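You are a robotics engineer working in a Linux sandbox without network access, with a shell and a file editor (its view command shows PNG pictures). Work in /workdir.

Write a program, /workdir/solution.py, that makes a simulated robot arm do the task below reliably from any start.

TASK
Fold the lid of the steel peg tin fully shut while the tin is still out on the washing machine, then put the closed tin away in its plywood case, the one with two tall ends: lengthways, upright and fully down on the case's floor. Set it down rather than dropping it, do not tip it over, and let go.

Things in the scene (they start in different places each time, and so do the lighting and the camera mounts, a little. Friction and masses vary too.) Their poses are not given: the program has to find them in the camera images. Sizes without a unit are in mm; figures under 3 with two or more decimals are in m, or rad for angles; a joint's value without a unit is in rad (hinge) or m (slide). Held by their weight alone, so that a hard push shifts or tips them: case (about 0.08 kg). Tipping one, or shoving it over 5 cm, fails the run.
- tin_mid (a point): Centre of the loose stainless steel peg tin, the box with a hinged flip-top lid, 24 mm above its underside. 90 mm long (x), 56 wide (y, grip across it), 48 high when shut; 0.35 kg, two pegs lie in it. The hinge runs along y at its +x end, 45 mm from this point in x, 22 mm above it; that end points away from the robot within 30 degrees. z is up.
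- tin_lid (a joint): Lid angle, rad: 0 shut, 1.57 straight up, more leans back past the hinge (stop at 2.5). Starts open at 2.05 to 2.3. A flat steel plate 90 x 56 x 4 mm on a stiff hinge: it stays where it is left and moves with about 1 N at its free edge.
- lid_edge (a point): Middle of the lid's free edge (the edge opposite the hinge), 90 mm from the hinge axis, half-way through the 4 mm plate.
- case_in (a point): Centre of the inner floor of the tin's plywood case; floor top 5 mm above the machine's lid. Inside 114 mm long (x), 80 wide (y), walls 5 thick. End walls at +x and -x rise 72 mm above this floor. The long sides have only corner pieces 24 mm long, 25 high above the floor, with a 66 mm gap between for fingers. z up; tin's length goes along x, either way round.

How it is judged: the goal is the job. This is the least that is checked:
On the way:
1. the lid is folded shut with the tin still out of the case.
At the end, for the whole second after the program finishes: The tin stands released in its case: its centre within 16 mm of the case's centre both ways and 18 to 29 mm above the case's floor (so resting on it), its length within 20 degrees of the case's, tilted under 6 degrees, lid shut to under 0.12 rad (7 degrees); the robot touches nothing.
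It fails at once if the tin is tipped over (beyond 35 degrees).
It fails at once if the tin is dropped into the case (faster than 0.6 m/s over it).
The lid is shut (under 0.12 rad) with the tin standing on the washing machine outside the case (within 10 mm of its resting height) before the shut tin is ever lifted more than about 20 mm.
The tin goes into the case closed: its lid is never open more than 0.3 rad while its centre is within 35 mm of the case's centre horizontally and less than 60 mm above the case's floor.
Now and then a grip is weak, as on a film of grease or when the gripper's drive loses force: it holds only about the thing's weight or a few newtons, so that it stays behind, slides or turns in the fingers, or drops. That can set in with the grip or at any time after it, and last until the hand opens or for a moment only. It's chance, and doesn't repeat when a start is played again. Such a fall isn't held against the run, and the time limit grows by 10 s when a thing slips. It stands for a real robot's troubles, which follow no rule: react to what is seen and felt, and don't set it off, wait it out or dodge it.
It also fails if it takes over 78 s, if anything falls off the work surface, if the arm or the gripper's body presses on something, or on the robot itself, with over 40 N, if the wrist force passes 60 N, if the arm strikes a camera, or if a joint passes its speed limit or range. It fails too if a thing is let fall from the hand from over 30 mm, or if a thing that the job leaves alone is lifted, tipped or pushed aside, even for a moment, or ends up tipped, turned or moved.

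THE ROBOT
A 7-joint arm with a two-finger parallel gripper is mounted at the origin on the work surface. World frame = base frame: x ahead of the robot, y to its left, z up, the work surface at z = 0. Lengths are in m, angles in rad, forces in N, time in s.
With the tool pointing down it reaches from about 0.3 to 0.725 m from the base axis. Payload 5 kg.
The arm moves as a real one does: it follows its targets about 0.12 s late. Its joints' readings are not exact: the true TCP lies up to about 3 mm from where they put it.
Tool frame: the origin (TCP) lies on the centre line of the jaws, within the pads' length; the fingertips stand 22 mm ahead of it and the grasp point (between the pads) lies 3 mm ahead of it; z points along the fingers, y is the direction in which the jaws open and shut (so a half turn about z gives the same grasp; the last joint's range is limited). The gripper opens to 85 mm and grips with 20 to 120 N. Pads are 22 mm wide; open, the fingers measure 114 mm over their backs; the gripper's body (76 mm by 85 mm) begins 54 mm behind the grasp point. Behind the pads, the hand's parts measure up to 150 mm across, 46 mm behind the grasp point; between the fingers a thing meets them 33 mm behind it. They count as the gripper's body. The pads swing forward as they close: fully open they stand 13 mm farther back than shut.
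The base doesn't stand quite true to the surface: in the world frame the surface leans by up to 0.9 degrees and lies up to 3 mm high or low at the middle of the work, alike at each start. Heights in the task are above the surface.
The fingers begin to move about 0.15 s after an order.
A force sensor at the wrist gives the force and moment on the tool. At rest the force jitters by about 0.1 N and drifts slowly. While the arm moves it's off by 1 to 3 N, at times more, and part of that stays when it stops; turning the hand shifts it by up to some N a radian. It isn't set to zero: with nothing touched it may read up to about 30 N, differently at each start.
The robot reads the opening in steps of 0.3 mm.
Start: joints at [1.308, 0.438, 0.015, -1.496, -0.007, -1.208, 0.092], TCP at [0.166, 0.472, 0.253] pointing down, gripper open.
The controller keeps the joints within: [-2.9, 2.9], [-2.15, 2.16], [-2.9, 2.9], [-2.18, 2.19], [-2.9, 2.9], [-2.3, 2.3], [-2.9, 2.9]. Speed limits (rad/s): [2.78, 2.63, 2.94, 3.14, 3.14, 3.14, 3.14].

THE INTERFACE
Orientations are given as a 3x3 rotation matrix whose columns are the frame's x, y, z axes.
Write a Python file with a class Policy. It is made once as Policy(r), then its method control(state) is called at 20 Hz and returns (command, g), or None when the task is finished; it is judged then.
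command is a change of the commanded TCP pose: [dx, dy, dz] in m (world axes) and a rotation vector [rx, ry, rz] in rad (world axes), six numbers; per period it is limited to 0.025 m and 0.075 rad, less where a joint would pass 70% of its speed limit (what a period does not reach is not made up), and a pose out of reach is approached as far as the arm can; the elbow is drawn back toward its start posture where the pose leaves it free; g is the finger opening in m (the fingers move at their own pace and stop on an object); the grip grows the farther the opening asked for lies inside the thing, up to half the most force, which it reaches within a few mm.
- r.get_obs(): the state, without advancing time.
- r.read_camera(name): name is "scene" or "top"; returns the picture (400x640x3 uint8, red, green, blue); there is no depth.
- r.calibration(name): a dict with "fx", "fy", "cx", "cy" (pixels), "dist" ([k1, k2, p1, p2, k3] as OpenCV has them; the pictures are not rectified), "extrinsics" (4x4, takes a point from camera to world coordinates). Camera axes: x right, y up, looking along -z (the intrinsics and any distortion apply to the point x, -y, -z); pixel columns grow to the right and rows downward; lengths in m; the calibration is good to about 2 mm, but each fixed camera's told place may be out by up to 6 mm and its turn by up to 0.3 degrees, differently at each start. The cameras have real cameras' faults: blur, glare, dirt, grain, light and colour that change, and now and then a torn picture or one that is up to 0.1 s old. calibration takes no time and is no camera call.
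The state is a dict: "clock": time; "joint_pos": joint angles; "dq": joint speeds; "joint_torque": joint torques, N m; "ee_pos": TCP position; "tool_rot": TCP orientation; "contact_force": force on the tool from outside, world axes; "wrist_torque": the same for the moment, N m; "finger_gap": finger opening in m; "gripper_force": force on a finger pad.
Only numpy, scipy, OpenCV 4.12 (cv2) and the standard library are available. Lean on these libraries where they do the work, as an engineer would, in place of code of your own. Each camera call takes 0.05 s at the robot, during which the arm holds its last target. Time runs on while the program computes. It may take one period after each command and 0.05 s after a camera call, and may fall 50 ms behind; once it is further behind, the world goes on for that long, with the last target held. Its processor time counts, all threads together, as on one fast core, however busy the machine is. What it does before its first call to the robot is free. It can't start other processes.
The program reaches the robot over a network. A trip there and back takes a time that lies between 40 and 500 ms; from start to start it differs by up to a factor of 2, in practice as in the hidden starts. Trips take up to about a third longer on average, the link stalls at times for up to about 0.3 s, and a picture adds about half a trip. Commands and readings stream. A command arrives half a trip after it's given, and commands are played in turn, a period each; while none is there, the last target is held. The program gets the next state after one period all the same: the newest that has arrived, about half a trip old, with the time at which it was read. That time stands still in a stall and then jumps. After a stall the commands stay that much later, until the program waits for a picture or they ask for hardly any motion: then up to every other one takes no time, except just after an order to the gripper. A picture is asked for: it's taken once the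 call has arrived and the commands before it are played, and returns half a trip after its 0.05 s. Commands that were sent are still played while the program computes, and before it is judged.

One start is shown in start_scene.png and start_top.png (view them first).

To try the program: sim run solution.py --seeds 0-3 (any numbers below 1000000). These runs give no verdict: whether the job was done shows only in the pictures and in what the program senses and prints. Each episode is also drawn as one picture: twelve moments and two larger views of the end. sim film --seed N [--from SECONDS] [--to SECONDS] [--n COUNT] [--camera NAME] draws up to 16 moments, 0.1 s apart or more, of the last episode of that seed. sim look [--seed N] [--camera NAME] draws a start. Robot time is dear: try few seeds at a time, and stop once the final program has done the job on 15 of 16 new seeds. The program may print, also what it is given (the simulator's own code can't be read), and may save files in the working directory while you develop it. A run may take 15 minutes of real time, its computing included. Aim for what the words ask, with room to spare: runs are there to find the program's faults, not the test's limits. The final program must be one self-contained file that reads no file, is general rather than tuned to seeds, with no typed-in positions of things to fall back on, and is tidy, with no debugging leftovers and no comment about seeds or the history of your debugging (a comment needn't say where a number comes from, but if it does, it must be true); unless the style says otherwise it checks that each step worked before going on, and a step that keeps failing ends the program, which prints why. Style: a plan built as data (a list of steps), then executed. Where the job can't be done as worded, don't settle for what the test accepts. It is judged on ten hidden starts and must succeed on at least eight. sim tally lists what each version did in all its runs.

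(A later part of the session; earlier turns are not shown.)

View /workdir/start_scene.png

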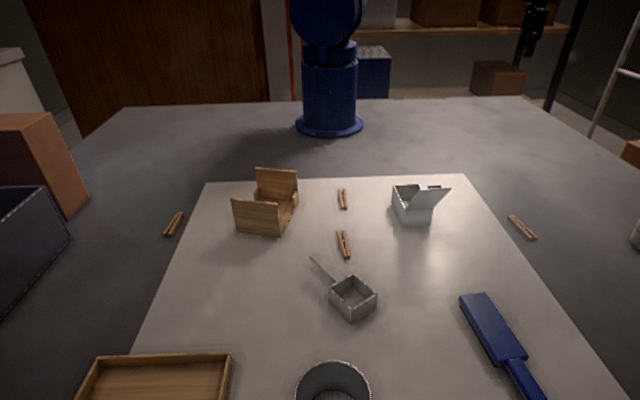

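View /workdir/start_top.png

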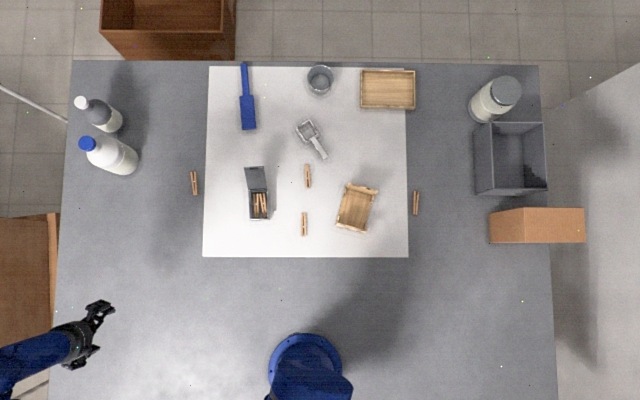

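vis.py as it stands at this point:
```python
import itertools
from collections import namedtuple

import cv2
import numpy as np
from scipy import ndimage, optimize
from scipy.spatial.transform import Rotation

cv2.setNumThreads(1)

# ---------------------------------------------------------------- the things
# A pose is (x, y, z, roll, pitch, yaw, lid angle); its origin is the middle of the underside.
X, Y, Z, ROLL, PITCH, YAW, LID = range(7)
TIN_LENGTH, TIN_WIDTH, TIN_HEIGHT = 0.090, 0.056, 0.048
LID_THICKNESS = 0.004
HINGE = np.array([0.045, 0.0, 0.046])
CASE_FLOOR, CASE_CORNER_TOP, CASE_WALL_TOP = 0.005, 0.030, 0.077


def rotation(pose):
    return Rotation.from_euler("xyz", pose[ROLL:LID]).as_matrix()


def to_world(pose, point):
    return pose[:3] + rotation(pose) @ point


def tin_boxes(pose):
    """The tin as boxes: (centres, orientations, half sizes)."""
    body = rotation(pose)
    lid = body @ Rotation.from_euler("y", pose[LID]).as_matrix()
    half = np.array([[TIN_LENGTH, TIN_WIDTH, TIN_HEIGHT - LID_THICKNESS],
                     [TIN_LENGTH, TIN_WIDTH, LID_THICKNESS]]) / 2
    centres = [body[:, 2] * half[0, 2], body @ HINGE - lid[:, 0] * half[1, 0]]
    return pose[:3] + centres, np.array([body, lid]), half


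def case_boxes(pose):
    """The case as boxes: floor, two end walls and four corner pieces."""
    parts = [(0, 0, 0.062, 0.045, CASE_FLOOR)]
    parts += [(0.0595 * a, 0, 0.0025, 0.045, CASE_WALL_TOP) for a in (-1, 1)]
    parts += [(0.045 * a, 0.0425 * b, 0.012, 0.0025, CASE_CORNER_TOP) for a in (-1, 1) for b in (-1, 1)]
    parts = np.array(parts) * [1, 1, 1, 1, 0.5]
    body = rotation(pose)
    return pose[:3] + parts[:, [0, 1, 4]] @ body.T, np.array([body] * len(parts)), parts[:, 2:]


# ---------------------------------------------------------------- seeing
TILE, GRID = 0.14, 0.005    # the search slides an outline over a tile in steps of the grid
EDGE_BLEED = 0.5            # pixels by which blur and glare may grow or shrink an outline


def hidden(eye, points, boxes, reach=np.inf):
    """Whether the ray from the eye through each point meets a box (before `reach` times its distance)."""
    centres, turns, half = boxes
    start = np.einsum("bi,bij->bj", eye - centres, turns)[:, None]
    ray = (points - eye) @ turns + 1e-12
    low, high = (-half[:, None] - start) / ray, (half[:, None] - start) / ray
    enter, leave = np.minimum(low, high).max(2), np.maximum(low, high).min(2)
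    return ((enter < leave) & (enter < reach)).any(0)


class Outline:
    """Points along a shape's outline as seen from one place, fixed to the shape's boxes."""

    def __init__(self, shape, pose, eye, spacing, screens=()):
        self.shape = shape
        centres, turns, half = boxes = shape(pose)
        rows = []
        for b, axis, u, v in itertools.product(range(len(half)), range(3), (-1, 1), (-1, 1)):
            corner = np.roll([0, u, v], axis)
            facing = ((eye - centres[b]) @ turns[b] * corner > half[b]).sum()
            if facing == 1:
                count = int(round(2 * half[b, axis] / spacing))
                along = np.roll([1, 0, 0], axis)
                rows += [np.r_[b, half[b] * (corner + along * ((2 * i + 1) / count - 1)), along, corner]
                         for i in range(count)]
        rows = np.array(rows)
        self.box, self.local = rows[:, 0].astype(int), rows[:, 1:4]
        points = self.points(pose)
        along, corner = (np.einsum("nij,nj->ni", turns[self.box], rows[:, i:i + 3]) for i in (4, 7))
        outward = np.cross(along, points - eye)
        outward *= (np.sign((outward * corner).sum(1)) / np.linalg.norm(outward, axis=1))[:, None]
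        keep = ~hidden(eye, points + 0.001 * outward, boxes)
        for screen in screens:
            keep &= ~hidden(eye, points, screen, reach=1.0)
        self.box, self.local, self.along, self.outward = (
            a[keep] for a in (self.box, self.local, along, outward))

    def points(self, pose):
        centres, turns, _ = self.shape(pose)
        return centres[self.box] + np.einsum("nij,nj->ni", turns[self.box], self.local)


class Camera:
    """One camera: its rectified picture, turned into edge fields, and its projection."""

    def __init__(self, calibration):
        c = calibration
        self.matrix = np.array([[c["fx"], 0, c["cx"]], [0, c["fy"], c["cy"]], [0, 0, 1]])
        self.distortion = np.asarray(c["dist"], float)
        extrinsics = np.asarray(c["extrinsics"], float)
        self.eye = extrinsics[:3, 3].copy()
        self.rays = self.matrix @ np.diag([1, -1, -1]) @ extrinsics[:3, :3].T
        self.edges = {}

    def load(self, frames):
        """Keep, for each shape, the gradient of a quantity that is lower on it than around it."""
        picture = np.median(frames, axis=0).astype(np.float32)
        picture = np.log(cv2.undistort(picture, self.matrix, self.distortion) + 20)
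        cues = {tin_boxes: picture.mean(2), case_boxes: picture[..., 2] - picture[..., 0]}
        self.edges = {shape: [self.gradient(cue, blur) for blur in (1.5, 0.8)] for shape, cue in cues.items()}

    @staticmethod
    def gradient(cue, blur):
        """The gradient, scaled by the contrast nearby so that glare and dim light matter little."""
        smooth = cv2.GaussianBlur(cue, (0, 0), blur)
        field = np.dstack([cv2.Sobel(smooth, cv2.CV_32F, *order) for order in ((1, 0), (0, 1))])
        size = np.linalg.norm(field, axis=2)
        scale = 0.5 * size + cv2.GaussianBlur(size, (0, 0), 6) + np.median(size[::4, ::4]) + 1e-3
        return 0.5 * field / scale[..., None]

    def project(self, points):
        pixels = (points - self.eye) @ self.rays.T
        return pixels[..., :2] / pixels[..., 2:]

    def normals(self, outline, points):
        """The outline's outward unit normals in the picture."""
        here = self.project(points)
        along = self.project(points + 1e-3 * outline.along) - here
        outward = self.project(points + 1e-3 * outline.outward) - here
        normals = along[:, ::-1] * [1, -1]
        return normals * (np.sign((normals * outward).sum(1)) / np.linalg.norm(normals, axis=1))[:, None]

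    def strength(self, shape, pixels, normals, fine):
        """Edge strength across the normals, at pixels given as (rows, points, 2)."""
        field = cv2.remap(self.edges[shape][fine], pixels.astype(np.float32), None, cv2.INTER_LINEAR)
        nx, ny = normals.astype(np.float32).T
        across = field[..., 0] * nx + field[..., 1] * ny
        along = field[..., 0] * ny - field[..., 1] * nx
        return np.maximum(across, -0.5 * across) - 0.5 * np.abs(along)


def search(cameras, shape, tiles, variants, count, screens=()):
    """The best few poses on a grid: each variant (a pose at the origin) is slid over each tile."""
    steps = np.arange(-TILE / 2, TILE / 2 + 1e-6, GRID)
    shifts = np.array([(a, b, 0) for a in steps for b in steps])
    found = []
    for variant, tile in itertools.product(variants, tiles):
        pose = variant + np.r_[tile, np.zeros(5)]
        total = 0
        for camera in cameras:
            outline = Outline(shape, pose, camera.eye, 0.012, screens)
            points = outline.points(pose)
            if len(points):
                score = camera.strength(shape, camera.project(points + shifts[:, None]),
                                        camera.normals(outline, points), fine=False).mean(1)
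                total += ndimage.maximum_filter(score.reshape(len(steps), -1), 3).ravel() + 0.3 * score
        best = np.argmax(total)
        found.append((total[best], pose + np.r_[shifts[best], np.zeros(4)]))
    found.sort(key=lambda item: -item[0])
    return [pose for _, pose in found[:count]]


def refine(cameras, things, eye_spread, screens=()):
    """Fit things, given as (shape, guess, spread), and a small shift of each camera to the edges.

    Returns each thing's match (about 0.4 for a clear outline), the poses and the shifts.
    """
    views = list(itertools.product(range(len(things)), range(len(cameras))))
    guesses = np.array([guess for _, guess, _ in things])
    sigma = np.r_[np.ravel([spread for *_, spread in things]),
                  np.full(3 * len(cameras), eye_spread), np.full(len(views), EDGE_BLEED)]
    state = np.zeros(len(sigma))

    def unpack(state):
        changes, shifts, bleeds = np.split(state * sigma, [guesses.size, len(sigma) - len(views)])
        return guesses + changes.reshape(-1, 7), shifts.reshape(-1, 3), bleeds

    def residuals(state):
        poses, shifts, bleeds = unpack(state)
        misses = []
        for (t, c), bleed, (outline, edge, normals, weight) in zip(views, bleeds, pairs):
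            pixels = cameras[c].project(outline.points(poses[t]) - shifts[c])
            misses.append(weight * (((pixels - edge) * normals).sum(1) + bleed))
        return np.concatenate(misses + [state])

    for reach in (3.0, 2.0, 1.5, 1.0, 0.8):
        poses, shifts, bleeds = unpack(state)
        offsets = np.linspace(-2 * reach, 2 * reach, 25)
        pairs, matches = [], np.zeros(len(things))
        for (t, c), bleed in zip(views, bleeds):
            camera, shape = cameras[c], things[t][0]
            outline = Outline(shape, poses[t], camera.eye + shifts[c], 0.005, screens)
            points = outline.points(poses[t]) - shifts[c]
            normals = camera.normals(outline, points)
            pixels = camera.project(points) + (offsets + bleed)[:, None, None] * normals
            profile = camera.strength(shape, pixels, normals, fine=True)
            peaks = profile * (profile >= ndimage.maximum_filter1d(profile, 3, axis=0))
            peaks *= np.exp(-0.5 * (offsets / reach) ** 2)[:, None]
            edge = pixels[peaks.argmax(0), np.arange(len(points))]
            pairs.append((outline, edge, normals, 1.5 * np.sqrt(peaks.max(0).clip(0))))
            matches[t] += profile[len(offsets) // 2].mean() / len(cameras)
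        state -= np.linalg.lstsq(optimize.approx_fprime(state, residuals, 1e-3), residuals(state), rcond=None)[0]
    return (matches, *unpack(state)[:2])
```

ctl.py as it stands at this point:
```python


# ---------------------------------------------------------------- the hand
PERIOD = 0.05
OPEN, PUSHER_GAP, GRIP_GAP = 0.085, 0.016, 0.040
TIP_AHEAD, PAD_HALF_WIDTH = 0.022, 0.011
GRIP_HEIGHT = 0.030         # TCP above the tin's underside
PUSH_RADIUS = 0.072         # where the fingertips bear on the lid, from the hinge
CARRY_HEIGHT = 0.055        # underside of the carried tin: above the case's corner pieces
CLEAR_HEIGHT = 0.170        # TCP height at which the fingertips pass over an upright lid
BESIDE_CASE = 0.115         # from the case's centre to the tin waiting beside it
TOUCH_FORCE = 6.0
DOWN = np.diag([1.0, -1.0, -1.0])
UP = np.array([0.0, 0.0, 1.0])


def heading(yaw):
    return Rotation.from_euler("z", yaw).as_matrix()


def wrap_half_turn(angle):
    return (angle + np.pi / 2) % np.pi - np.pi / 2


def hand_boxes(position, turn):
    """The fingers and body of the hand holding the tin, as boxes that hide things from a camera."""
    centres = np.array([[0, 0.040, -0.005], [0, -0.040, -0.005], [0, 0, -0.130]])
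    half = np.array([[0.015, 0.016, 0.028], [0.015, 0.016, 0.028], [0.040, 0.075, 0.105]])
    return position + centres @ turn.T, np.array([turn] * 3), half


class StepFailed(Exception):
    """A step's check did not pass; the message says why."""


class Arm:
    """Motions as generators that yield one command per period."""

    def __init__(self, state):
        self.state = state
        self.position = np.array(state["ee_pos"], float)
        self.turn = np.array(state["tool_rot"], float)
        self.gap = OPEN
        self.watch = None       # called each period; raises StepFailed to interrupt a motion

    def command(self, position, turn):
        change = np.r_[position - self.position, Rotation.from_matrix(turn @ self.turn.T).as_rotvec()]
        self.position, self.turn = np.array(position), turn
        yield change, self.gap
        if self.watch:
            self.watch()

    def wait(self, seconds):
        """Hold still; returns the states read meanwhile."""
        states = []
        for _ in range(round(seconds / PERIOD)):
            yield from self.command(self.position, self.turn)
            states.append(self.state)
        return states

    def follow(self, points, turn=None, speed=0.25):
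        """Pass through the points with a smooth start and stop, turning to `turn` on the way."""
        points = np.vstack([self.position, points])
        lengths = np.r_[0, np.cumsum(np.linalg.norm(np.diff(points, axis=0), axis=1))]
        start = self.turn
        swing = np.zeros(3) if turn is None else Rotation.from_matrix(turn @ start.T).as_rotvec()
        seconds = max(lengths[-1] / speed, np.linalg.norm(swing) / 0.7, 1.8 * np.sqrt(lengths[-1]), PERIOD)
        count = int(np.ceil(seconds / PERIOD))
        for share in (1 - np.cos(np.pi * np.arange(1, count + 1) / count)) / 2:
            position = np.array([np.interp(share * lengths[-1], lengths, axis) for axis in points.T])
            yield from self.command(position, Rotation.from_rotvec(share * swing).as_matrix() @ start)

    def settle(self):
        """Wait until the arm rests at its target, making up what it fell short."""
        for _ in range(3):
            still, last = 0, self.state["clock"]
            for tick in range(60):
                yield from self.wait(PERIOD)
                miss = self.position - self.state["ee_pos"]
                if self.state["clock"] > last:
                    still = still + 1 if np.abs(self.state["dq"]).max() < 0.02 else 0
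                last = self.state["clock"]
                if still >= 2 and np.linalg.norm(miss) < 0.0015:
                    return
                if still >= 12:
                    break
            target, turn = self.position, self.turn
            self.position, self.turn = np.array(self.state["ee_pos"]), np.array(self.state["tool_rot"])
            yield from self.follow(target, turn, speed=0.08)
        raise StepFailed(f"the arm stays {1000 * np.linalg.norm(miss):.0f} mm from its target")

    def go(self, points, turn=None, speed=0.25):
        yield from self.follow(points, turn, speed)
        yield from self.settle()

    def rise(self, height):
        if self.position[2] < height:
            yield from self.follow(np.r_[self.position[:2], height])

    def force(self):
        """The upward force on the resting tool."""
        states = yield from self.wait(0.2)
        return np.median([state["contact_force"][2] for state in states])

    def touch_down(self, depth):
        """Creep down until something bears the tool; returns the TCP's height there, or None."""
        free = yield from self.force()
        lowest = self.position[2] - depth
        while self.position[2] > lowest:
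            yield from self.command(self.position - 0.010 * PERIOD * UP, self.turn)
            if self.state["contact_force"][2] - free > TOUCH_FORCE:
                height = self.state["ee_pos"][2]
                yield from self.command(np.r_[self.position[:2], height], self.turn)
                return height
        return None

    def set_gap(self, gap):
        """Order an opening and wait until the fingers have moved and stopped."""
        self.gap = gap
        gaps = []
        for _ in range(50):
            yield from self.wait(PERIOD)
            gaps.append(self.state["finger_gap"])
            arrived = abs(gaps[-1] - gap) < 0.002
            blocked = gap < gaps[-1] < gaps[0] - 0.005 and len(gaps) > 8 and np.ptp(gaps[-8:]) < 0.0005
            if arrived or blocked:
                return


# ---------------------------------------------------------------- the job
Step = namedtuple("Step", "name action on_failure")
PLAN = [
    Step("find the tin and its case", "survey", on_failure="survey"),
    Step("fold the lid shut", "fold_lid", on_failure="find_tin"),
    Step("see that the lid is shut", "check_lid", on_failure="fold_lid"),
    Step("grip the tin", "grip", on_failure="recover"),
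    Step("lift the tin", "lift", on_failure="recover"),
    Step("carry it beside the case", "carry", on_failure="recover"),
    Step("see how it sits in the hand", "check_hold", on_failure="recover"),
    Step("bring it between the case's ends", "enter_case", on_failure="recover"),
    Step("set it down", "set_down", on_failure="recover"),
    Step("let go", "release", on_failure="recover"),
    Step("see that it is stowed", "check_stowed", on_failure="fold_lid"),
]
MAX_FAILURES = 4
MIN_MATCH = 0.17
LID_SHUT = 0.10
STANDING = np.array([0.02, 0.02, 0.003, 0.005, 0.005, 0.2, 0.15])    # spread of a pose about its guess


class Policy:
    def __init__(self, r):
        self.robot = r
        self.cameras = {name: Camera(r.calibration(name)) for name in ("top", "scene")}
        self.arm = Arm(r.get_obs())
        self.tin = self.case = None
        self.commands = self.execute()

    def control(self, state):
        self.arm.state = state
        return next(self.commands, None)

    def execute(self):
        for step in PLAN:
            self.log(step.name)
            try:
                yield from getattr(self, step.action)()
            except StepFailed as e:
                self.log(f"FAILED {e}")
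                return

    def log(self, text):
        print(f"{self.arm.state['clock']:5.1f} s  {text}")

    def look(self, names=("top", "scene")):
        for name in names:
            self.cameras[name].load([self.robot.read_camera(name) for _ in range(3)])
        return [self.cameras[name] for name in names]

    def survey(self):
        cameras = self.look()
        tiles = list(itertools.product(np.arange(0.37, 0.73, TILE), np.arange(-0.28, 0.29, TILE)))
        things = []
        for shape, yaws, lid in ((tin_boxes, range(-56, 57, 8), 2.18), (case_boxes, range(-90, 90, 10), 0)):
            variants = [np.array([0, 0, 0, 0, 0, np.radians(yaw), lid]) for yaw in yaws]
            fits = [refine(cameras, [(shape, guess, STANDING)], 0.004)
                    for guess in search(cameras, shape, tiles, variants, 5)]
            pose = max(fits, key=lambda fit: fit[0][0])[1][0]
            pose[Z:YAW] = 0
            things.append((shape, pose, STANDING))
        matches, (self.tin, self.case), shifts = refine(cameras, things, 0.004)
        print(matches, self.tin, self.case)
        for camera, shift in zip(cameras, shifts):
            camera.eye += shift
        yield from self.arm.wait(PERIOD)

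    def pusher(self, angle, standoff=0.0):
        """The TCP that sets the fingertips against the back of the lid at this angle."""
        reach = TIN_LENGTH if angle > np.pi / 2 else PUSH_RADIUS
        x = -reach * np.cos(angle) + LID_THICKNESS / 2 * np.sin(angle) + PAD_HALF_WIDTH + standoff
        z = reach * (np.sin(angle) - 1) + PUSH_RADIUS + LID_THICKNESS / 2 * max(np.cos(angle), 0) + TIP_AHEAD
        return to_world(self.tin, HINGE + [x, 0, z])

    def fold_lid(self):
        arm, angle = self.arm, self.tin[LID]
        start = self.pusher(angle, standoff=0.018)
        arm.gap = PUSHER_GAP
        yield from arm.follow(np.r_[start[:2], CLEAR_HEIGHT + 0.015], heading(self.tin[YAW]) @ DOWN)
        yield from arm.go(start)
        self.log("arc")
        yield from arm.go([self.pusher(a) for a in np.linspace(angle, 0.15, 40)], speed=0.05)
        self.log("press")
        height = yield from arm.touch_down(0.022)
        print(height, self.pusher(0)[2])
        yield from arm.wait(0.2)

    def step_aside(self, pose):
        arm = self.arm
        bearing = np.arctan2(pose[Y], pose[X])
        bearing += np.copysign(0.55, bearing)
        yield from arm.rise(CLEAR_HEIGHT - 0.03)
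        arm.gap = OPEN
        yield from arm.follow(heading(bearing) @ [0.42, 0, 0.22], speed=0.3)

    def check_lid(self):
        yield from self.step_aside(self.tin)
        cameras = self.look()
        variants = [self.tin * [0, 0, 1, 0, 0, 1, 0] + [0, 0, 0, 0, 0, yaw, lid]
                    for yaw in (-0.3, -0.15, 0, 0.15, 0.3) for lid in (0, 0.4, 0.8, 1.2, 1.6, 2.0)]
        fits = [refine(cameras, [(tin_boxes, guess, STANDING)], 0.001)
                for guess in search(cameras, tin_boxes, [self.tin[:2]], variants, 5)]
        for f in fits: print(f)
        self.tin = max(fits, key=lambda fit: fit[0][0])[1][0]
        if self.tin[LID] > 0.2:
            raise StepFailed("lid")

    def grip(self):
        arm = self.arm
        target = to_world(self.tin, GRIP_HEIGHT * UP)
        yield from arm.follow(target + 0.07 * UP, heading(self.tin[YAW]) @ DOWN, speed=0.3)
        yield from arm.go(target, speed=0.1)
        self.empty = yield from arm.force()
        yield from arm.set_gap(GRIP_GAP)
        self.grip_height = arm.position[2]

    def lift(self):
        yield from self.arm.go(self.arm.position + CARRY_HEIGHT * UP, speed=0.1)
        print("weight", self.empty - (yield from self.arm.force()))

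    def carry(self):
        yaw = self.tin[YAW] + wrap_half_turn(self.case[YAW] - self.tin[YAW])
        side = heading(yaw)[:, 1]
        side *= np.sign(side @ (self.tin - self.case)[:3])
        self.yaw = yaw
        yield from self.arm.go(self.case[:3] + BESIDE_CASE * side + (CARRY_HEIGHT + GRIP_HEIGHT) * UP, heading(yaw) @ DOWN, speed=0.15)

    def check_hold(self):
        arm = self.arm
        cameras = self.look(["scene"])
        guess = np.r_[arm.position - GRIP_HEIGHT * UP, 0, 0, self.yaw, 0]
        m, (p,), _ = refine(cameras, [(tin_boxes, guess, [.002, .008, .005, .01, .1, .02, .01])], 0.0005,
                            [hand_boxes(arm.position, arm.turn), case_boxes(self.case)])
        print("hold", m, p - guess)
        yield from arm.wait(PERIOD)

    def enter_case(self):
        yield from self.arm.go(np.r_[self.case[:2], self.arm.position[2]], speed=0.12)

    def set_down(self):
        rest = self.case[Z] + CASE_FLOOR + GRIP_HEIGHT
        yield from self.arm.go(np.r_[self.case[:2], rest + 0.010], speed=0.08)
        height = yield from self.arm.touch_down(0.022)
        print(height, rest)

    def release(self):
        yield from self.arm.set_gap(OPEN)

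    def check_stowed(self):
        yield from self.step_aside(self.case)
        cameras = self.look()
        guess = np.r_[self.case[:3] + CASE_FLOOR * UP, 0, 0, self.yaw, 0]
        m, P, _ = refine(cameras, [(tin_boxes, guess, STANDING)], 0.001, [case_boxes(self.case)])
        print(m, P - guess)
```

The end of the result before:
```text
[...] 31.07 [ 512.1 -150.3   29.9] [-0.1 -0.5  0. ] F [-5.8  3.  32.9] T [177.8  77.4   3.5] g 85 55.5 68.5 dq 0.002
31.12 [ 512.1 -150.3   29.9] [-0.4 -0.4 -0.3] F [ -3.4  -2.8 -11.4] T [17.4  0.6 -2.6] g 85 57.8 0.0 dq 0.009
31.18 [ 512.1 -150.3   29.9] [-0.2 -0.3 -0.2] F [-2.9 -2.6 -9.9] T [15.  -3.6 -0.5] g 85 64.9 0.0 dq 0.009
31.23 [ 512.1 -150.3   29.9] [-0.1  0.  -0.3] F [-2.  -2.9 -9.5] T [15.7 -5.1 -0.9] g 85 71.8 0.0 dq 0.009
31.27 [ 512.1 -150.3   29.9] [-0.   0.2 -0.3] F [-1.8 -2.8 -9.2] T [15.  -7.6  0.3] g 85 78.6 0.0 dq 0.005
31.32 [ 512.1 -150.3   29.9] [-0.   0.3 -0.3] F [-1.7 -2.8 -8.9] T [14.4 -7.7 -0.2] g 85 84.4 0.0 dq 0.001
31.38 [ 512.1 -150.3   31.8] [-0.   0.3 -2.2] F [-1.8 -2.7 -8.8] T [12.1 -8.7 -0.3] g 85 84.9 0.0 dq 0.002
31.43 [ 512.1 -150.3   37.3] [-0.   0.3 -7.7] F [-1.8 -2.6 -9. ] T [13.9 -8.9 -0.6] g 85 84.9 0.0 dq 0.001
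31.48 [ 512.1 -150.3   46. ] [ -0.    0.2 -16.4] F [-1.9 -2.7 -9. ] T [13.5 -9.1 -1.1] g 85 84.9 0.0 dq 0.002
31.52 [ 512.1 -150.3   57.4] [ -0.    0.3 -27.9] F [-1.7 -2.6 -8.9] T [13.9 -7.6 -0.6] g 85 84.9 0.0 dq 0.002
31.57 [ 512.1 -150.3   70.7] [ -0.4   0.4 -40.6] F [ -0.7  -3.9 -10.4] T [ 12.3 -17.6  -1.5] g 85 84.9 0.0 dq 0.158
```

```bash
cd /workdir; cat > ims.py <<'E'
import pickle,sys,cv2,numpy as np
rows=[]
for k in sys.argv[1:]:
    r=pickle.load(open(f'runs/{k}.pkl','rb'))
    I=r['img'];row=[]
    from vis import *
    for j in range(6,len(I),3):
        n=I[j][1];c=Camera(r['cal'][n]);im=np.median([x[2] for x in I[j:j+3]],0).astype(np.uint8)[...,::-1]
        L=[l for l in r['log'] if l[0]<=I[j][0]][-1]
        p=L[2][:3] if j<12 else (r['st'][I[j][0]-1][1] if j==12 else L[3][:3])
        row.append(cv2.resize(cv2.getRectSubPix(im.copy(),(90,90),tuple(map(float,c.project(p+[0,0,.02*(j!=12)])))),None,fx=4.4,fy=4.4,interpolation=cv2.INTER_CUBIC))
    rows.append(np.hstack((row+[row[0]*0]*5)[:5]))
cv2.imwrite('pics/ims.png',np.vstack(rows))
E
python3 ims.py 3666799
```

View /workdir/pics/ims.png

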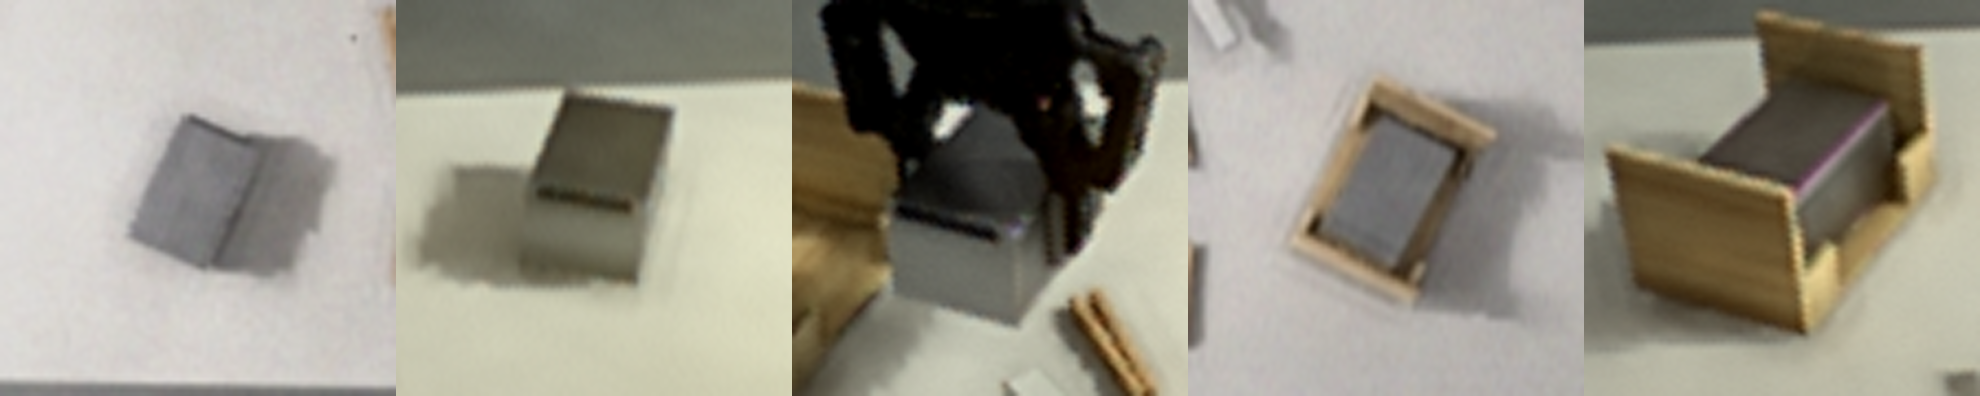

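```bash
cd /workdir; python3 - <<'E'
s=open('vis.py').read()
s=s.replace('''# ---------------------------------------------------------------- seeing
''','''Shape = namedtuple("Shape", "boxes cues")      # cues: the ways in which it stands out in a picture
TIN = Shape(tin_boxes, ("darker",))
TIN_BY_CASE = Shape(tin_boxes, ("darker", "greyer"))
CASE = Shape(case_boxes, ("browner",))


# ---------------------------------------------------------------- seeing
''')
s=s.replace("boxes = shape(pose)","boxes = shape.boxes(pose)").replace("self.shape(pose)","self.shape.boxes(pose)")
s=s.replace('"""Keep, for each shape, the gradient of a quantity that is lower on it than around it."""','"""Keep, for each cue, a coarse and a fine gradient that points out of such a thing."""')
s=s.replace('''        cues = {tin_boxes: picture.mean(2), case_boxes: picture[..., 2] - picture[..., 0]}
        self.edges = {shape: [self.gradient(cue, blur) for blur in (1.5, 0.8)] for shape, cue in cues.items()}
''','''        cues = {"darker": picture.mean(2), "browner": picture[..., 2] - picture[..., 0]}
        self.edges = {name: [self.gradient(cue, blur) for blur in (1.5, 0.8)] for name, cue in cues.items()}
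        self.edges["greyer"] = [-field for field in self.edges["browner"]]
''')
a=s.index("        field = cv2.remap(");b=s.index("def search")
s=s[:a]+'''        nx, ny = normals.astype(np.float32).T
        strengths = []
        for cue in shape.cues:
            field = cv2.remap(self.edges[cue][fine], pixels.astype(np.float32), None, cv2.INTER_LINEAR)
            across = field[..., 0] * nx + field[..., 1] * ny
            along = field[..., 0] * ny - field[..., 1] * nx
            reverse = -0.5 * across if cue == "darker" else across      # steel may shine
            strengths.append(np.maximum(across, reverse) - 0.5 * np.abs(along))
        return np.mean(strengths, axis=0) * np.sqrt(len(strengths))


'''+s[b:]
s=s.replace('''def refine(''','''def locate(cameras, shape, tiles, variants, spread, eye_spread, screens=()):
    """Search, refine the best candidates and return the best one: (match, pose)."""
    fits = [refine(cameras, [(shape, guess, spread)], eye_spread, screens)
            for guess in search(cameras, shape, tiles, variants, 6, screens)]
    matches, poses, _ = max(fits, key=lambda fit: fit[0][0])
    return matches[0], poses[0]


def refine(''')
open('vis.py','w').write(s)
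E
cat > ctl.py <<'E'


# ---------------------------------------------------------------- the arm
PERIOD = 0.05
OPEN = 0.085
TIP_AHEAD, PAD_HALF_WIDTH = 0.022, 0.011
TOUCH_FORCE, BUMP_FORCE = 5.0, 15.0
DOWN = np.diag([1.0, -1.0, -1.0])
UP = np.array([0.0, 0.0, 1.0])


def heading(yaw):
    return Rotation.from_euler("z", yaw).as_matrix()


def wrap_half_turn(angle):
    return (angle + np.pi / 2) % np.pi - np.pi / 2


class StepFailed(Exception):
    """A step's check did not pass; the message says why."""


def require(condition, complaint):
    if not condition:
        raise StepFailed(complaint)


class Arm:
    """Motions, as generators that yield one command per period."""

    def __init__(self, state):
        self.state = state
        self.position = np.array(state["ee_pos"], float)
        self.turn = np.array(state["tool_rot"], float)
        self.gap = OPEN

    def boxes(self):
        """The hand around the tin, as boxes that hide things from a camera."""
        centres = np.array([[0, 0.040, -0.005], [0, -0.040, -0.005], [0, 0, -0.130]])
        half = np.array([[0.015, 0.016, 0.028], [0.015, 0.016, 0.028], [0.040, 0.075, 0.105]])
        return self.position + centres @ self.turn.T, np.array([self.turn] * 3), half

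    def command(self, position, turn):
        change = np.r_[position - self.position, Rotation.from_matrix(turn @ self.turn.T).as_rotvec()]
        self.position, self.turn = np.array(position), turn
        yield change, self.gap

    def wait(self, seconds):
        """Hold still until that many seconds' worth of fresh states have come; returns them."""
        states = []
        while len(states) < round(seconds / PERIOD):
            clock = self.state["clock"]
            yield from self.command(self.position, self.turn)
            if self.state["clock"] > clock:
                states.append(self.state)
        return states

    def follow(self, points, turn=None, speed=0.25):
        """Pass through the points with a smooth start and stop, turning to `turn` on the way."""
        points = np.vstack([self.position, points])
        lengths = np.r_[0, np.cumsum(np.linalg.norm(np.diff(points, axis=0), axis=1))]
        start = self.turn
        swing = np.zeros(3) if turn is None else Rotation.from_matrix(turn @ start.T).as_rotvec()
        seconds = max(lengths[-1] / speed, np.linalg.norm(swing) / 0.7, 2.5 * np.sqrt(lengths[-1]), PERIOD)
        count = int(np.ceil(seconds / PERIOD))
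        for share in (1 - np.cos(np.pi * np.arange(1, count + 1) / count)) / 2:
            position = np.array([np.interp(share * lengths[-1], lengths, axis) for axis in points.T])
            yield from self.command(position, Rotation.from_rotvec(share * swing).as_matrix() @ start)

    def settle(self):
        """Wait until the tool rests at its target, making up what the arm fell short."""
        for _ in range(3):
            track = []
            for _ in range(30):
                yield from self.wait(PERIOD)
                track.append(self.state["ee_pos"])
                miss = np.linalg.norm(self.position - track[-1])
                if len(track) >= 3 and np.ptp(track[-3:], axis=0).max() < 0.0006 and miss < 0.003:
                    return
            target, turn = self.position, self.turn
            self.position, self.turn = np.array(self.state["ee_pos"]), np.array(self.state["tool_rot"])
            yield from self.follow(target, turn, speed=0.08)
        raise StepFailed(f"the arm stays {1000 * miss:.0f} mm from its target")

    def go(self, points, turn=None, speed=0.25):
        yield from self.follow(points, turn, speed)
        yield from self.settle()

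    def rise(self, height):
        if self.position[2] < height:
            yield from self.follow(np.r_[self.position[:2], height])

    def force(self):
        """The upward force on the resting tool."""
        states = yield from self.wait(0.2)
        return np.median([state["contact_force"][2] for state in states])

    def touch_down(self, expected):
        """Creep down until something bears the tool, slowest near the expected TCP height.

        Returns how far above that height it was met.
        """
        free = yield from self.force()
        while self.position[2] > expected - 0.012:
            clock = self.state["clock"]
            speed = np.interp(self.position[2] - expected, [0.005, 0.010], [0.004, 0.014])
            yield from self.command(self.position - speed * PERIOD * UP, self.turn)
            if self.state["clock"] == clock:
                yield from self.wait(PERIOD)
            if self.state["contact_force"][2] - free > TOUCH_FORCE:
                height = self.state["ee_pos"][2]
                yield from self.command(np.r_[self.position[:2], height], self.turn)
                if (yield from self.force()) - free > 0.5 * TOUCH_FORCE:
                    return height - expected
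        raise StepFailed("nothing was felt under the tool")

    def set_gap(self, gap):
        """Order an opening and wait until the fingers are there or have stopped."""
        self.gap = gap
        gaps = []
        while len(gaps) < 16 or np.ptp(gaps[-4:]) > 0.0005:
            yield from self.wait(PERIOD)
            gaps.append(self.state["finger_gap"])
            if abs(gaps[-1] - gap) < 0.001:
                return


# ---------------------------------------------------------------- the job
PUSHER_GAP = 0.016
PUSH_RADIUS = 0.072         # where the fingertips bear on the lid, from the hinge
GRIP_HEIGHT = 0.030         # TCP above the tin's underside
CARRY_HEIGHT = 0.066        # the tin's underside clears the corner pieces even if it slides in the pads
CLEAR_HEIGHT = 0.180        # TCP height at which the fingertips pass over an upright lid
BESIDE_CASE = 0.115         # from the case's centre to the tin waiting beside it
MIN_MATCH = 0.18
MAX_FAILURES = 4
STANDING = np.array([0.02, 0.02, 0.003, 0.005, 0.005, 0.2, 0.15])    # spread of a pose about its guess
HELD = np.array([0.002, 0.008, 0.010, 0.01, 0.1, 0.02, 0.01])

# `watch` is checked every period of the step; after a failure the hand is freed and the plan
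# goes on from the step named in `retry`.
Step = namedtuple("Step", "name action watch retry")
PLAN = [
    Step("find tin and case", "survey", None, retry="find tin and case"),
    Step("fold the lid", "fold_lid", "not_bumped", retry="find the folded tin"),
    Step("press the lid home", "press_lid", None, retry="find the folded tin"),
    Step("find the folded tin", "find_tin", None, retry="find the folded tin"),
    Step("check the lid", "check_lid", None, retry="fold the lid"),
    Step("reach around the tin", "reach", "not_bumped", retry="find the folded tin"),
    Step("grip the tin", "grip", None, retry="find the folded tin"),
    Step("lift the tin", "lift", "still_held", retry="find the released tin"),
    Step("carry it beside the case", "carry", "still_held", retry="find the released tin"),
    Step("see how it hangs", "check_hold", "still_held", retry="find the released tin"),
    Step("bring it over the case's floor", "enter_case", "still_held", retry="find the released tin"),
    Step("set it down", "set_down", "still_held", retry="find the released tin"),
    Step("let go", "release", None, retry="find the released tin"),
    Step("find the released tin", "find_tin", None, retry="find the released tin"),
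    Step("check that it is stowed", "check_stowed", None, retry="check the lid"),
]


class Policy:
    def __init__(self, r):
        self.robot = r
        self.cameras = {name: Camera(r.calibration(name)) for name in ("top", "scene")}
        self.arm = Arm(r.get_obs())
        self.tin = self.case = None     # their poses, as last known
        self.pickup = None              # while the tin is held: its pose when it was gripped
        self.aim = np.zeros(3)          # from the TCP to the held tin, as the cameras see it
        self.step_force = None          # wrist force at the start of the step
        self.commands = self.execute()

    def control(self, state):
        self.arm.state = state
        return next(self.commands, None)

    def log(self, text):
        print(f"{self.arm.state['clock']:5.1f} s  {text}")

    def execute(self):
        names = [step.name for step in PLAN]
        failures = Counter()
        index = 0
        while index < len(PLAN):
            step = PLAN[index]
            self.log(step.name)
            self.step_force = np.array(self.arm.state["contact_force"])
            try:
                for command in getattr(self, step.action)() or ():
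                    yield command
                    if step.watch:
                        getattr(self, step.watch)()
                index += 1
            except StepFailed as failure:
                self.log(f"failed: {failure}")
                yield from self.free_hand()
                failures[step.name] += 1
                if failures[step.name] == MAX_FAILURES:
                    self.log(f"giving up: '{step.name}' keeps failing ({failure})")
                    return
                index = names.index(step.retry)
        self.log("done: the shut tin stands in its case")

    # ------------------------------------------------------------ watches and recovery
    def not_bumped(self):
        force = np.linalg.norm(self.arm.state["contact_force"] - self.step_force)
        require(force < BUMP_FORCE, f"the hand met {force:.0f} N")

    def holding(self):
        return self.arm.state["finger_gap"] > TIN_WIDTH - 0.002

    def still_held(self):
        self.tin[:2] = self.arm.state["ee_pos"][:2]
        require(self.holding(), "the tin has left the fingers")

    def over_case(self, point):
        return np.linalg.norm(point[:2] - self.case[:2]) < 0.02

    def free_hand(self):
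        """Set a held tin down, in the case if it is over it and else where it came from, and let go."""
        arm = self.arm
        if self.pickup is None:
            yield from arm.follow(arm.state["ee_pos"] + 0.01 * UP)
            return
        try:
            if self.holding() and not self.over_case(arm.position):
                yield from arm.go(np.r_[self.pickup[:2], arm.position[2]],
                                  heading(self.pickup[YAW]) @ DOWN, speed=0.15)
            if self.holding():
                self.tin = self.pickup.copy()
                self.tin[:2] = arm.position[:2]
                yield from arm.touch_down(self.pickup[Z] + GRIP_HEIGHT)
        except StepFailed as failure:
            self.log(f"while setting it down: {failure}")
        yield from self.release()

    # ------------------------------------------------------------ looking
    def look(self, names=("top", "scene")):
        for name in names:
            self.cameras[name].load([self.robot.read_camera(name) for _ in range(3)])
        return [self.cameras[name] for name in names]

    def survey(self):
        """Search the arm's reach for both things, and bring the two cameras to agree."""
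        cameras = self.look()
        tiles = list(itertools.product(np.arange(0.37, 0.73, TILE), np.arange(-0.28, 0.29, TILE)))
        things = []
        for shape, yaws, lid in ((TIN, range(-56, 57, 8), 2.18), (CASE, range(-90, 90, 10), 0)):
            variants = [np.array([0, 0, 0, 0, 0, np.radians(yaw), lid]) for yaw in yaws]
            _, pose = locate(cameras, shape, tiles, variants, STANDING, 0.004)
            pose[Z:YAW] = 0
            things.append((shape, pose, STANDING))
        matches, (self.tin, self.case), shifts = refine(cameras, things, 0.004)
        print("DBG", matches, self.tin, self.case)
        require(matches.min() > MIN_MATCH, "the tin or the case is not to be seen")
        for camera, shift in zip(cameras, shifts):
            camera.eye += shift

    def find_tin(self):
        """Swing the arm out of view and look for the tin about where it was last known."""
        arm = self.arm
        bearing = np.arctan2(self.tin[Y], self.tin[X])
        bearing = np.copysign(max(abs(bearing), 0.35) + 0.55, bearing)
        yield from arm.rise(CLEAR_HEIGHT)
        arm.gap = OPEN
        yield from arm.follow(heading(bearing) @ [0.42, 0, 0.22], speed=0.3)
        cameras = self.look()

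        by_case = np.linalg.norm(self.tin[:2] - self.case[:2]) < BESIDE_CASE + 0.03
        if by_case:
            variants = [self.case * [0, 0, 1, 0, 0, 1, 0] + [0, 0, 0, 0, 0, yaw, 0] for yaw in (-0.2, 0, 0.2)]
            match, case = locate(cameras, CASE, [self.case[:2]], variants, STANDING, 0.001)
            print("DBG case", match, case - self.case)
            require(match > MIN_MATCH, "the case is not to be seen")
            self.case = case
        ground = (self.case if by_case else self.tin)[Z]
        stances = [(ground + CASE_FLOOR * by_case, 0, lid) for lid in (0, 0.5, 1.0, 1.5, 2.0)]
        stances += [(ground + 0.017, roll, 0) for roll in (-0.45, 0.45) if by_case]
        variants = [np.array([0, 0, z, roll, 0, self.tin[YAW] + yaw, lid])
                    for z, roll, lid in stances for yaw in np.arange(-0.6, 0.61, 0.15)]
        match, tin = locate(cameras, TIN_BY_CASE if by_case else TIN, [self.tin[:2]], variants,
                            STANDING, 0.001, [case_boxes(self.case)])
        print("DBG tin", match, tin, tin - self.tin)
        require(match > MIN_MATCH, "the tin is not to be seen")
        self.tin = tin

    def check_lid(self):
        require(self.tin[LID] < 0.2, f"the lid stands open by {self.tin[LID]:.2f} rad")

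    def check_hold(self):
        """Measure the tin in the hand with the camera that sees the case, so that its errors cancel."""
        arm = self.arm
        guess = np.r_[arm.position - GRIP_HEIGHT * UP, 0, 0, self.tin[YAW], 0]
        cameras, screens = self.look(["scene"]), [arm.boxes(), case_boxes(self.case)]
        fits = [refine(cameras, [(TIN, guess + [0, 0, -sag, 0, pitch, 0, 0], HELD)], 0.0005, screens)
                for sag in (0, 0.01, 0.02, 0.03) for pitch in (0, -0.3, 0.3)]
        (match,), (pose,), _ = max(fits, key=lambda fit: fit[0][0])
        print("DBG hold", match, pose - guess)

    def check_stowed(self):
        offset = (self.tin - self.case)[:3] @ rotation(self.case)
        print("DBG stowed", offset * 1000)
        require(np.abs(offset[:2]).max() < 0.013, "the tin is not in the middle of the case")
        require(np.abs(self.tin[ROLL:YAW]).max() < 0.08, "the tin does not stand flat")
        require(abs(wrap_half_turn(self.tin[YAW] - self.case[YAW])) < 0.25, "the tin lies askew")
        self.check_lid()

    # ------------------------------------------------------------ the lid
    def pusher(self, angle):
        """The TCP that sets the fingers against the back of the lid at this angle.

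        While the lid leans back, their side bears on its free edge; after that, their tips on its face.
        """
        reach = TIN_LENGTH if angle > np.pi / 2 else PUSH_RADIUS
        x = -reach * np.cos(angle) + LID_THICKNESS / 2 * np.sin(angle) + PAD_HALF_WIDTH
        z = reach * (np.sin(angle) - 1) + PUSH_RADIUS + LID_THICKNESS / 2 * max(np.cos(angle), 0) + TIP_AHEAD
        return to_world(self.tin, HINGE + [x, 0, z])

    def fold_lid(self):
        require(not self.over_case(self.tin), "the lid can't be folded with the tin in the case")
        arm, angle = self.arm, self.tin[LID]
        behind = min(angle, np.pi / 2)
        start = self.pusher(angle) + heading(self.tin[YAW]) @ [np.sin(behind), 0, np.cos(behind)] * 0.018
        arm.gap = PUSHER_GAP
        yield from arm.follow(np.r_[start[:2], CLEAR_HEIGHT], heading(self.tin[YAW]) @ DOWN)
        yield from arm.go(start)
        yield from arm.go([self.pusher(a) for a in np.linspace(angle, 0.16, 40)], speed=0.05)

    def press_lid(self):
        high = yield from self.arm.touch_down(self.pusher(0)[2])
        print("DBG press", high)
        require(high < 0.007, f"the lid stops {1000 * high:.0f} mm short of shut")
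        self.tin[Z] += high

    # ------------------------------------------------------------ the transfer
    def reach(self):
        arm = self.arm
        target = to_world(self.tin, TIN_HEIGHT / 2 * UP) + (GRIP_HEIGHT - TIN_HEIGHT / 2) * UP
        yield from arm.follow(target + 0.09 * UP, heading(self.tin[YAW]) @ DOWN, speed=0.3)
        yield from arm.go(target, speed=0.08)

    def grip(self):
        arm = self.arm
        yield from arm.set_gap(TIN_WIDTH + 0.004)
        self.pickup = self.tin.copy()
        for gap in np.arange(0.060, 0.050, -0.0002):
            arm.gap = gap
            yield from arm.command(arm.position + 0.0001 * UP * (gap < 0.056), arm.turn)
        yield from arm.wait(0.3)
        require(abs(arm.state["finger_gap"] - TIN_WIDTH) < 0.002, "the fingers did not close on the tin's width")

    def lift(self):
        arm = self.arm
        yield from arm.go(np.r_[arm.position[:2], self.case[Z] + CARRY_HEIGHT + GRIP_HEIGHT], speed=0.08)

    def carry(self):
        self.tin[YAW] += wrap_half_turn(self.case[YAW] - self.tin[YAW])
        turn = heading(self.tin[YAW])
        side = turn[:, 1] * np.copysign(BESIDE_CASE, turn[:, 1] @ (self.tin - self.case)[:3])
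        yield from self.arm.go(np.r_[(self.case[:3] + side)[:2], self.arm.position[2]], turn @ DOWN, speed=0.15)

    def enter_case(self):
        yield from self.arm.go(np.r_[(self.case[:3] - self.aim)[:2], self.arm.position[2]], speed=0.12)

    def set_down(self):
        rest = self.case[Z] + CASE_FLOOR + GRIP_HEIGHT
        yield from self.arm.follow(np.r_[self.arm.position[:2], rest + 0.040], speed=0.05)
        high = yield from self.arm.touch_down(rest)
        print("DBG down", high)

    def release(self):
        self.pickup = None
        yield from self.arm.set_gap(OPEN)
        require(self.arm.state["finger_gap"] > OPEN - 0.005, "the fingers do not open")
E
sed -i 's/from collections import namedtuple/from collections import Counter, namedtuple/' vis.py;  cat vis.py ctl.py dbg.py > dev.py; sim run dev.py --seeds 11,0
```

```text
seed 11: ran (61.25 s, 8.76 s of it while the program computed)
  peaks (forces smoothed over 0.04 s; joint_speed as a share of its limit): {'wrist_N': 17.61, 'joint_speed': 0.26}
  printed:
    key 3621853
      0.0 s  find tin and case
    DBG [0.3395 0.4989] [ 0.4529  0.1584 -0.0012  0.002  -0.0009 -0.47    2.216 ] [ 0.4674 -0.1387 -0.0025  0.0043 -0.0018 -0.368   0.    ]
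      0.0 s  fold the lid
     12.9 s  press the lid home
     18.1 s  failed: nothing was felt under the tool
     18.4 s  find the folded tin
    DBG tin 0.2069421233104451 [ 0.3851  0.2006  0.0001  0.0009  0.0003 -0.3116 -0.0427] [-0.0678  0.0422  0.0012 -0.0011  0.0012  0.1584 -2.2587]
     20.5 s  check the lid
     20.5 s  reach around the tin
     24.4 s  grip the tin
     27.6 s  failed: the fingers did not close on the tin's width
     28.1 s  find the folded tin
    DBG tin 0.3194304387740515 [ 0.3219  0.2158  0.0009  0.0012 -0.0028 -0.3199 -0.06  ] [-0.0632  0.0152  0.0008  0.0003 -0.0031 -0.0084 -0.0172]
     30.4 s  check the lid
     30.4 s  reach around the tin
     34.2 s  grip the tin
     37.5 s  lift the tin
     38.5 s  carry it beside the case
     40.9 s  see how it hangs
    DBG hold 0.2863995401809613 [-0.0001 -0.0078 -0.0216 -0.0012 -0.407  -0.0043  0.    ]
     40.9 s  bring it over the case's floor
     42.8 s  set it down
    DBG down 0.004081467128906294
     47.0 s  let go
     47.4 s  find the released tin
    DBG case 0.44236572496674564 [ 0.0118 -0.0044 -0.0001 -0.0016  0.0001 -0.0194 -0.    ]
    DBG tin 0.2954440483293645 [ 0.4718 -0.1452  0.0057  0.0011 -0.0002 -0.3771  2.1002] [ 0.0042 -0.0066  0.0048 -0.0001  0.0026 -0.0091  2.1602]
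     49.7 s  check that it is stowed
    DBG stowed [-6.099  -4.641   8.3525]
     49.7 s  failed: the lid stands open by 2.10 rad
     51.6 s  check the lid
     51.6 s  failed: the lid stands open by 2.10 rad
     51.9 s  fold the lid
     51.9 s  failed: the lid can't be folded with the tin in the case
     52.2 s  find the folded tin
    DBG case 0.4421586727213328 [ 0.0007  0.      0.0002  0.0004 -0.0014  0.0029  0.    ]
    DBG tin 0.2977075034987436 [ 0.4718 -0.1457  0.0055  0.0001 -0.0001 -0.3757  2.1075] [ 0.0001 -0.0006 -0.0002 -0.0011  0.0001  0.0014  0.0073]
     52.6 s  check the lid
     52.6 s  failed: the lid stands open by 2.11 rad
     54.7 s  fold the lid
     54.7 s  failed: the lid can't be folded with the tin in the case
     54.9 s  find the folded tin
    DBG case 0.44389790416405495 [-0.0001  0.0001  0.0002 -0.0007  0.0005 -0.     -0.    ]
    DBG tin 0.29910997386423865 [ 0.4716 -0.1455  0.006  -0.     -0.0005 -0.3765  2.1005] [-0.0003  0.0002  0.0005 -0.0001 -0.0004 -0.0008 -0.007 ]
     55.3 s  check the lid
     55.3 s  failed: the lid stands open by 2.10 rad
     57.3 s  fold the lid
     57.3 s  failed: the lid can't be folded with the tin in the case
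     57.5 s  find the folded tin
    DBG case 0.43753211846663626 [-0.     -0.0002 -0.0001 -0.     -0.0007 -0.0014  0.    ]
    DBG tin 0.28998269194573933 [ 0.4722 -0.1456  0.0056  0.0014 -0.0001 -0.3776  2.0966] [ 0.0006 -0.     -0.0004  0.0015  0.0004 -0.0011 -0.0039]
     57.9 s  check the lid
     57.9 s  failed: the lid stands open by 2.10 rad
     59.9 s  giving up: 'check the lid' keeps failing (the lid stands open by 2.10 rad)
seed 0: ran (42.23 s, 5.79 s of it while the program computed)
  peaks (forces smoothed over 0.04 s; joint_speed as a share of its limit): {'wrist_N': 48.89, 'joint_speed': 0.37}
  printed:
    key 3728962
      0.0 s  find tin and case
    DBG [0.3401 0.4594] [ 0.5028  0.1412  0.0018  0.0005  0.0007 -0.4906  2.2792] [ 0.5249 -0.1384 -0.0017 -0.0018 -0.0075  0.2269 -0.    ]
      0.0 s  fold the lid
     13.1 s  press the lid home
    DBG press -0.0006328005584224639
     16.0 s  find the folded tin
    DBG tin 0.38563971136451647 [ 0.475   0.1604  0.0005  0.0005 -0.001  -0.4865  0.0373] [-0.0278  0.0192 -0.0006 -0.     -0.0016  0.0041 -2.2419]
     18.3 s  check the lid
     18.3 s  reach around the tin
     22.3 s  grip the tin
     25.6 s  lift the tin
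     26.6 s  carry it beside the case
     28.8 s  see how it hangs
    DBG hold 0.4035579846551021 [-0.0002 -0.0022  0.0035  0.001  -0.0228 -0.0025  0.    ]
     28.8 s  bring it over the case's floor
     31.0 s  set it down
    DBG down -0.00021472620425914274
     36.3 s  let go
     36.8 s  find the released tin
    DBG case 0.4301313231260987 [ 0.0001  0.0003  0.0006  0.0024  0.0011 -0.0041  0.    ]
    DBG tin 0.4008904641622192 [ 0.5226 -0.1404  0.005   0.0008 -0.001   0.2147  0.029 ] [-0.002  -0.0021  0.0045  0.0002 -0.     -0.0122 -0.0083]
     39.3 s  check that it is stowed
    DBG stowed [-2.7819 -1.7434  6.1721]
     39.3 s  done: the shut tin stands in its case
seed 0 drawn, picture: /workdir/pics/film_17_0.png
seed 11 drawn, picture: /workdir/pics/film_17_11.png
2 run
```

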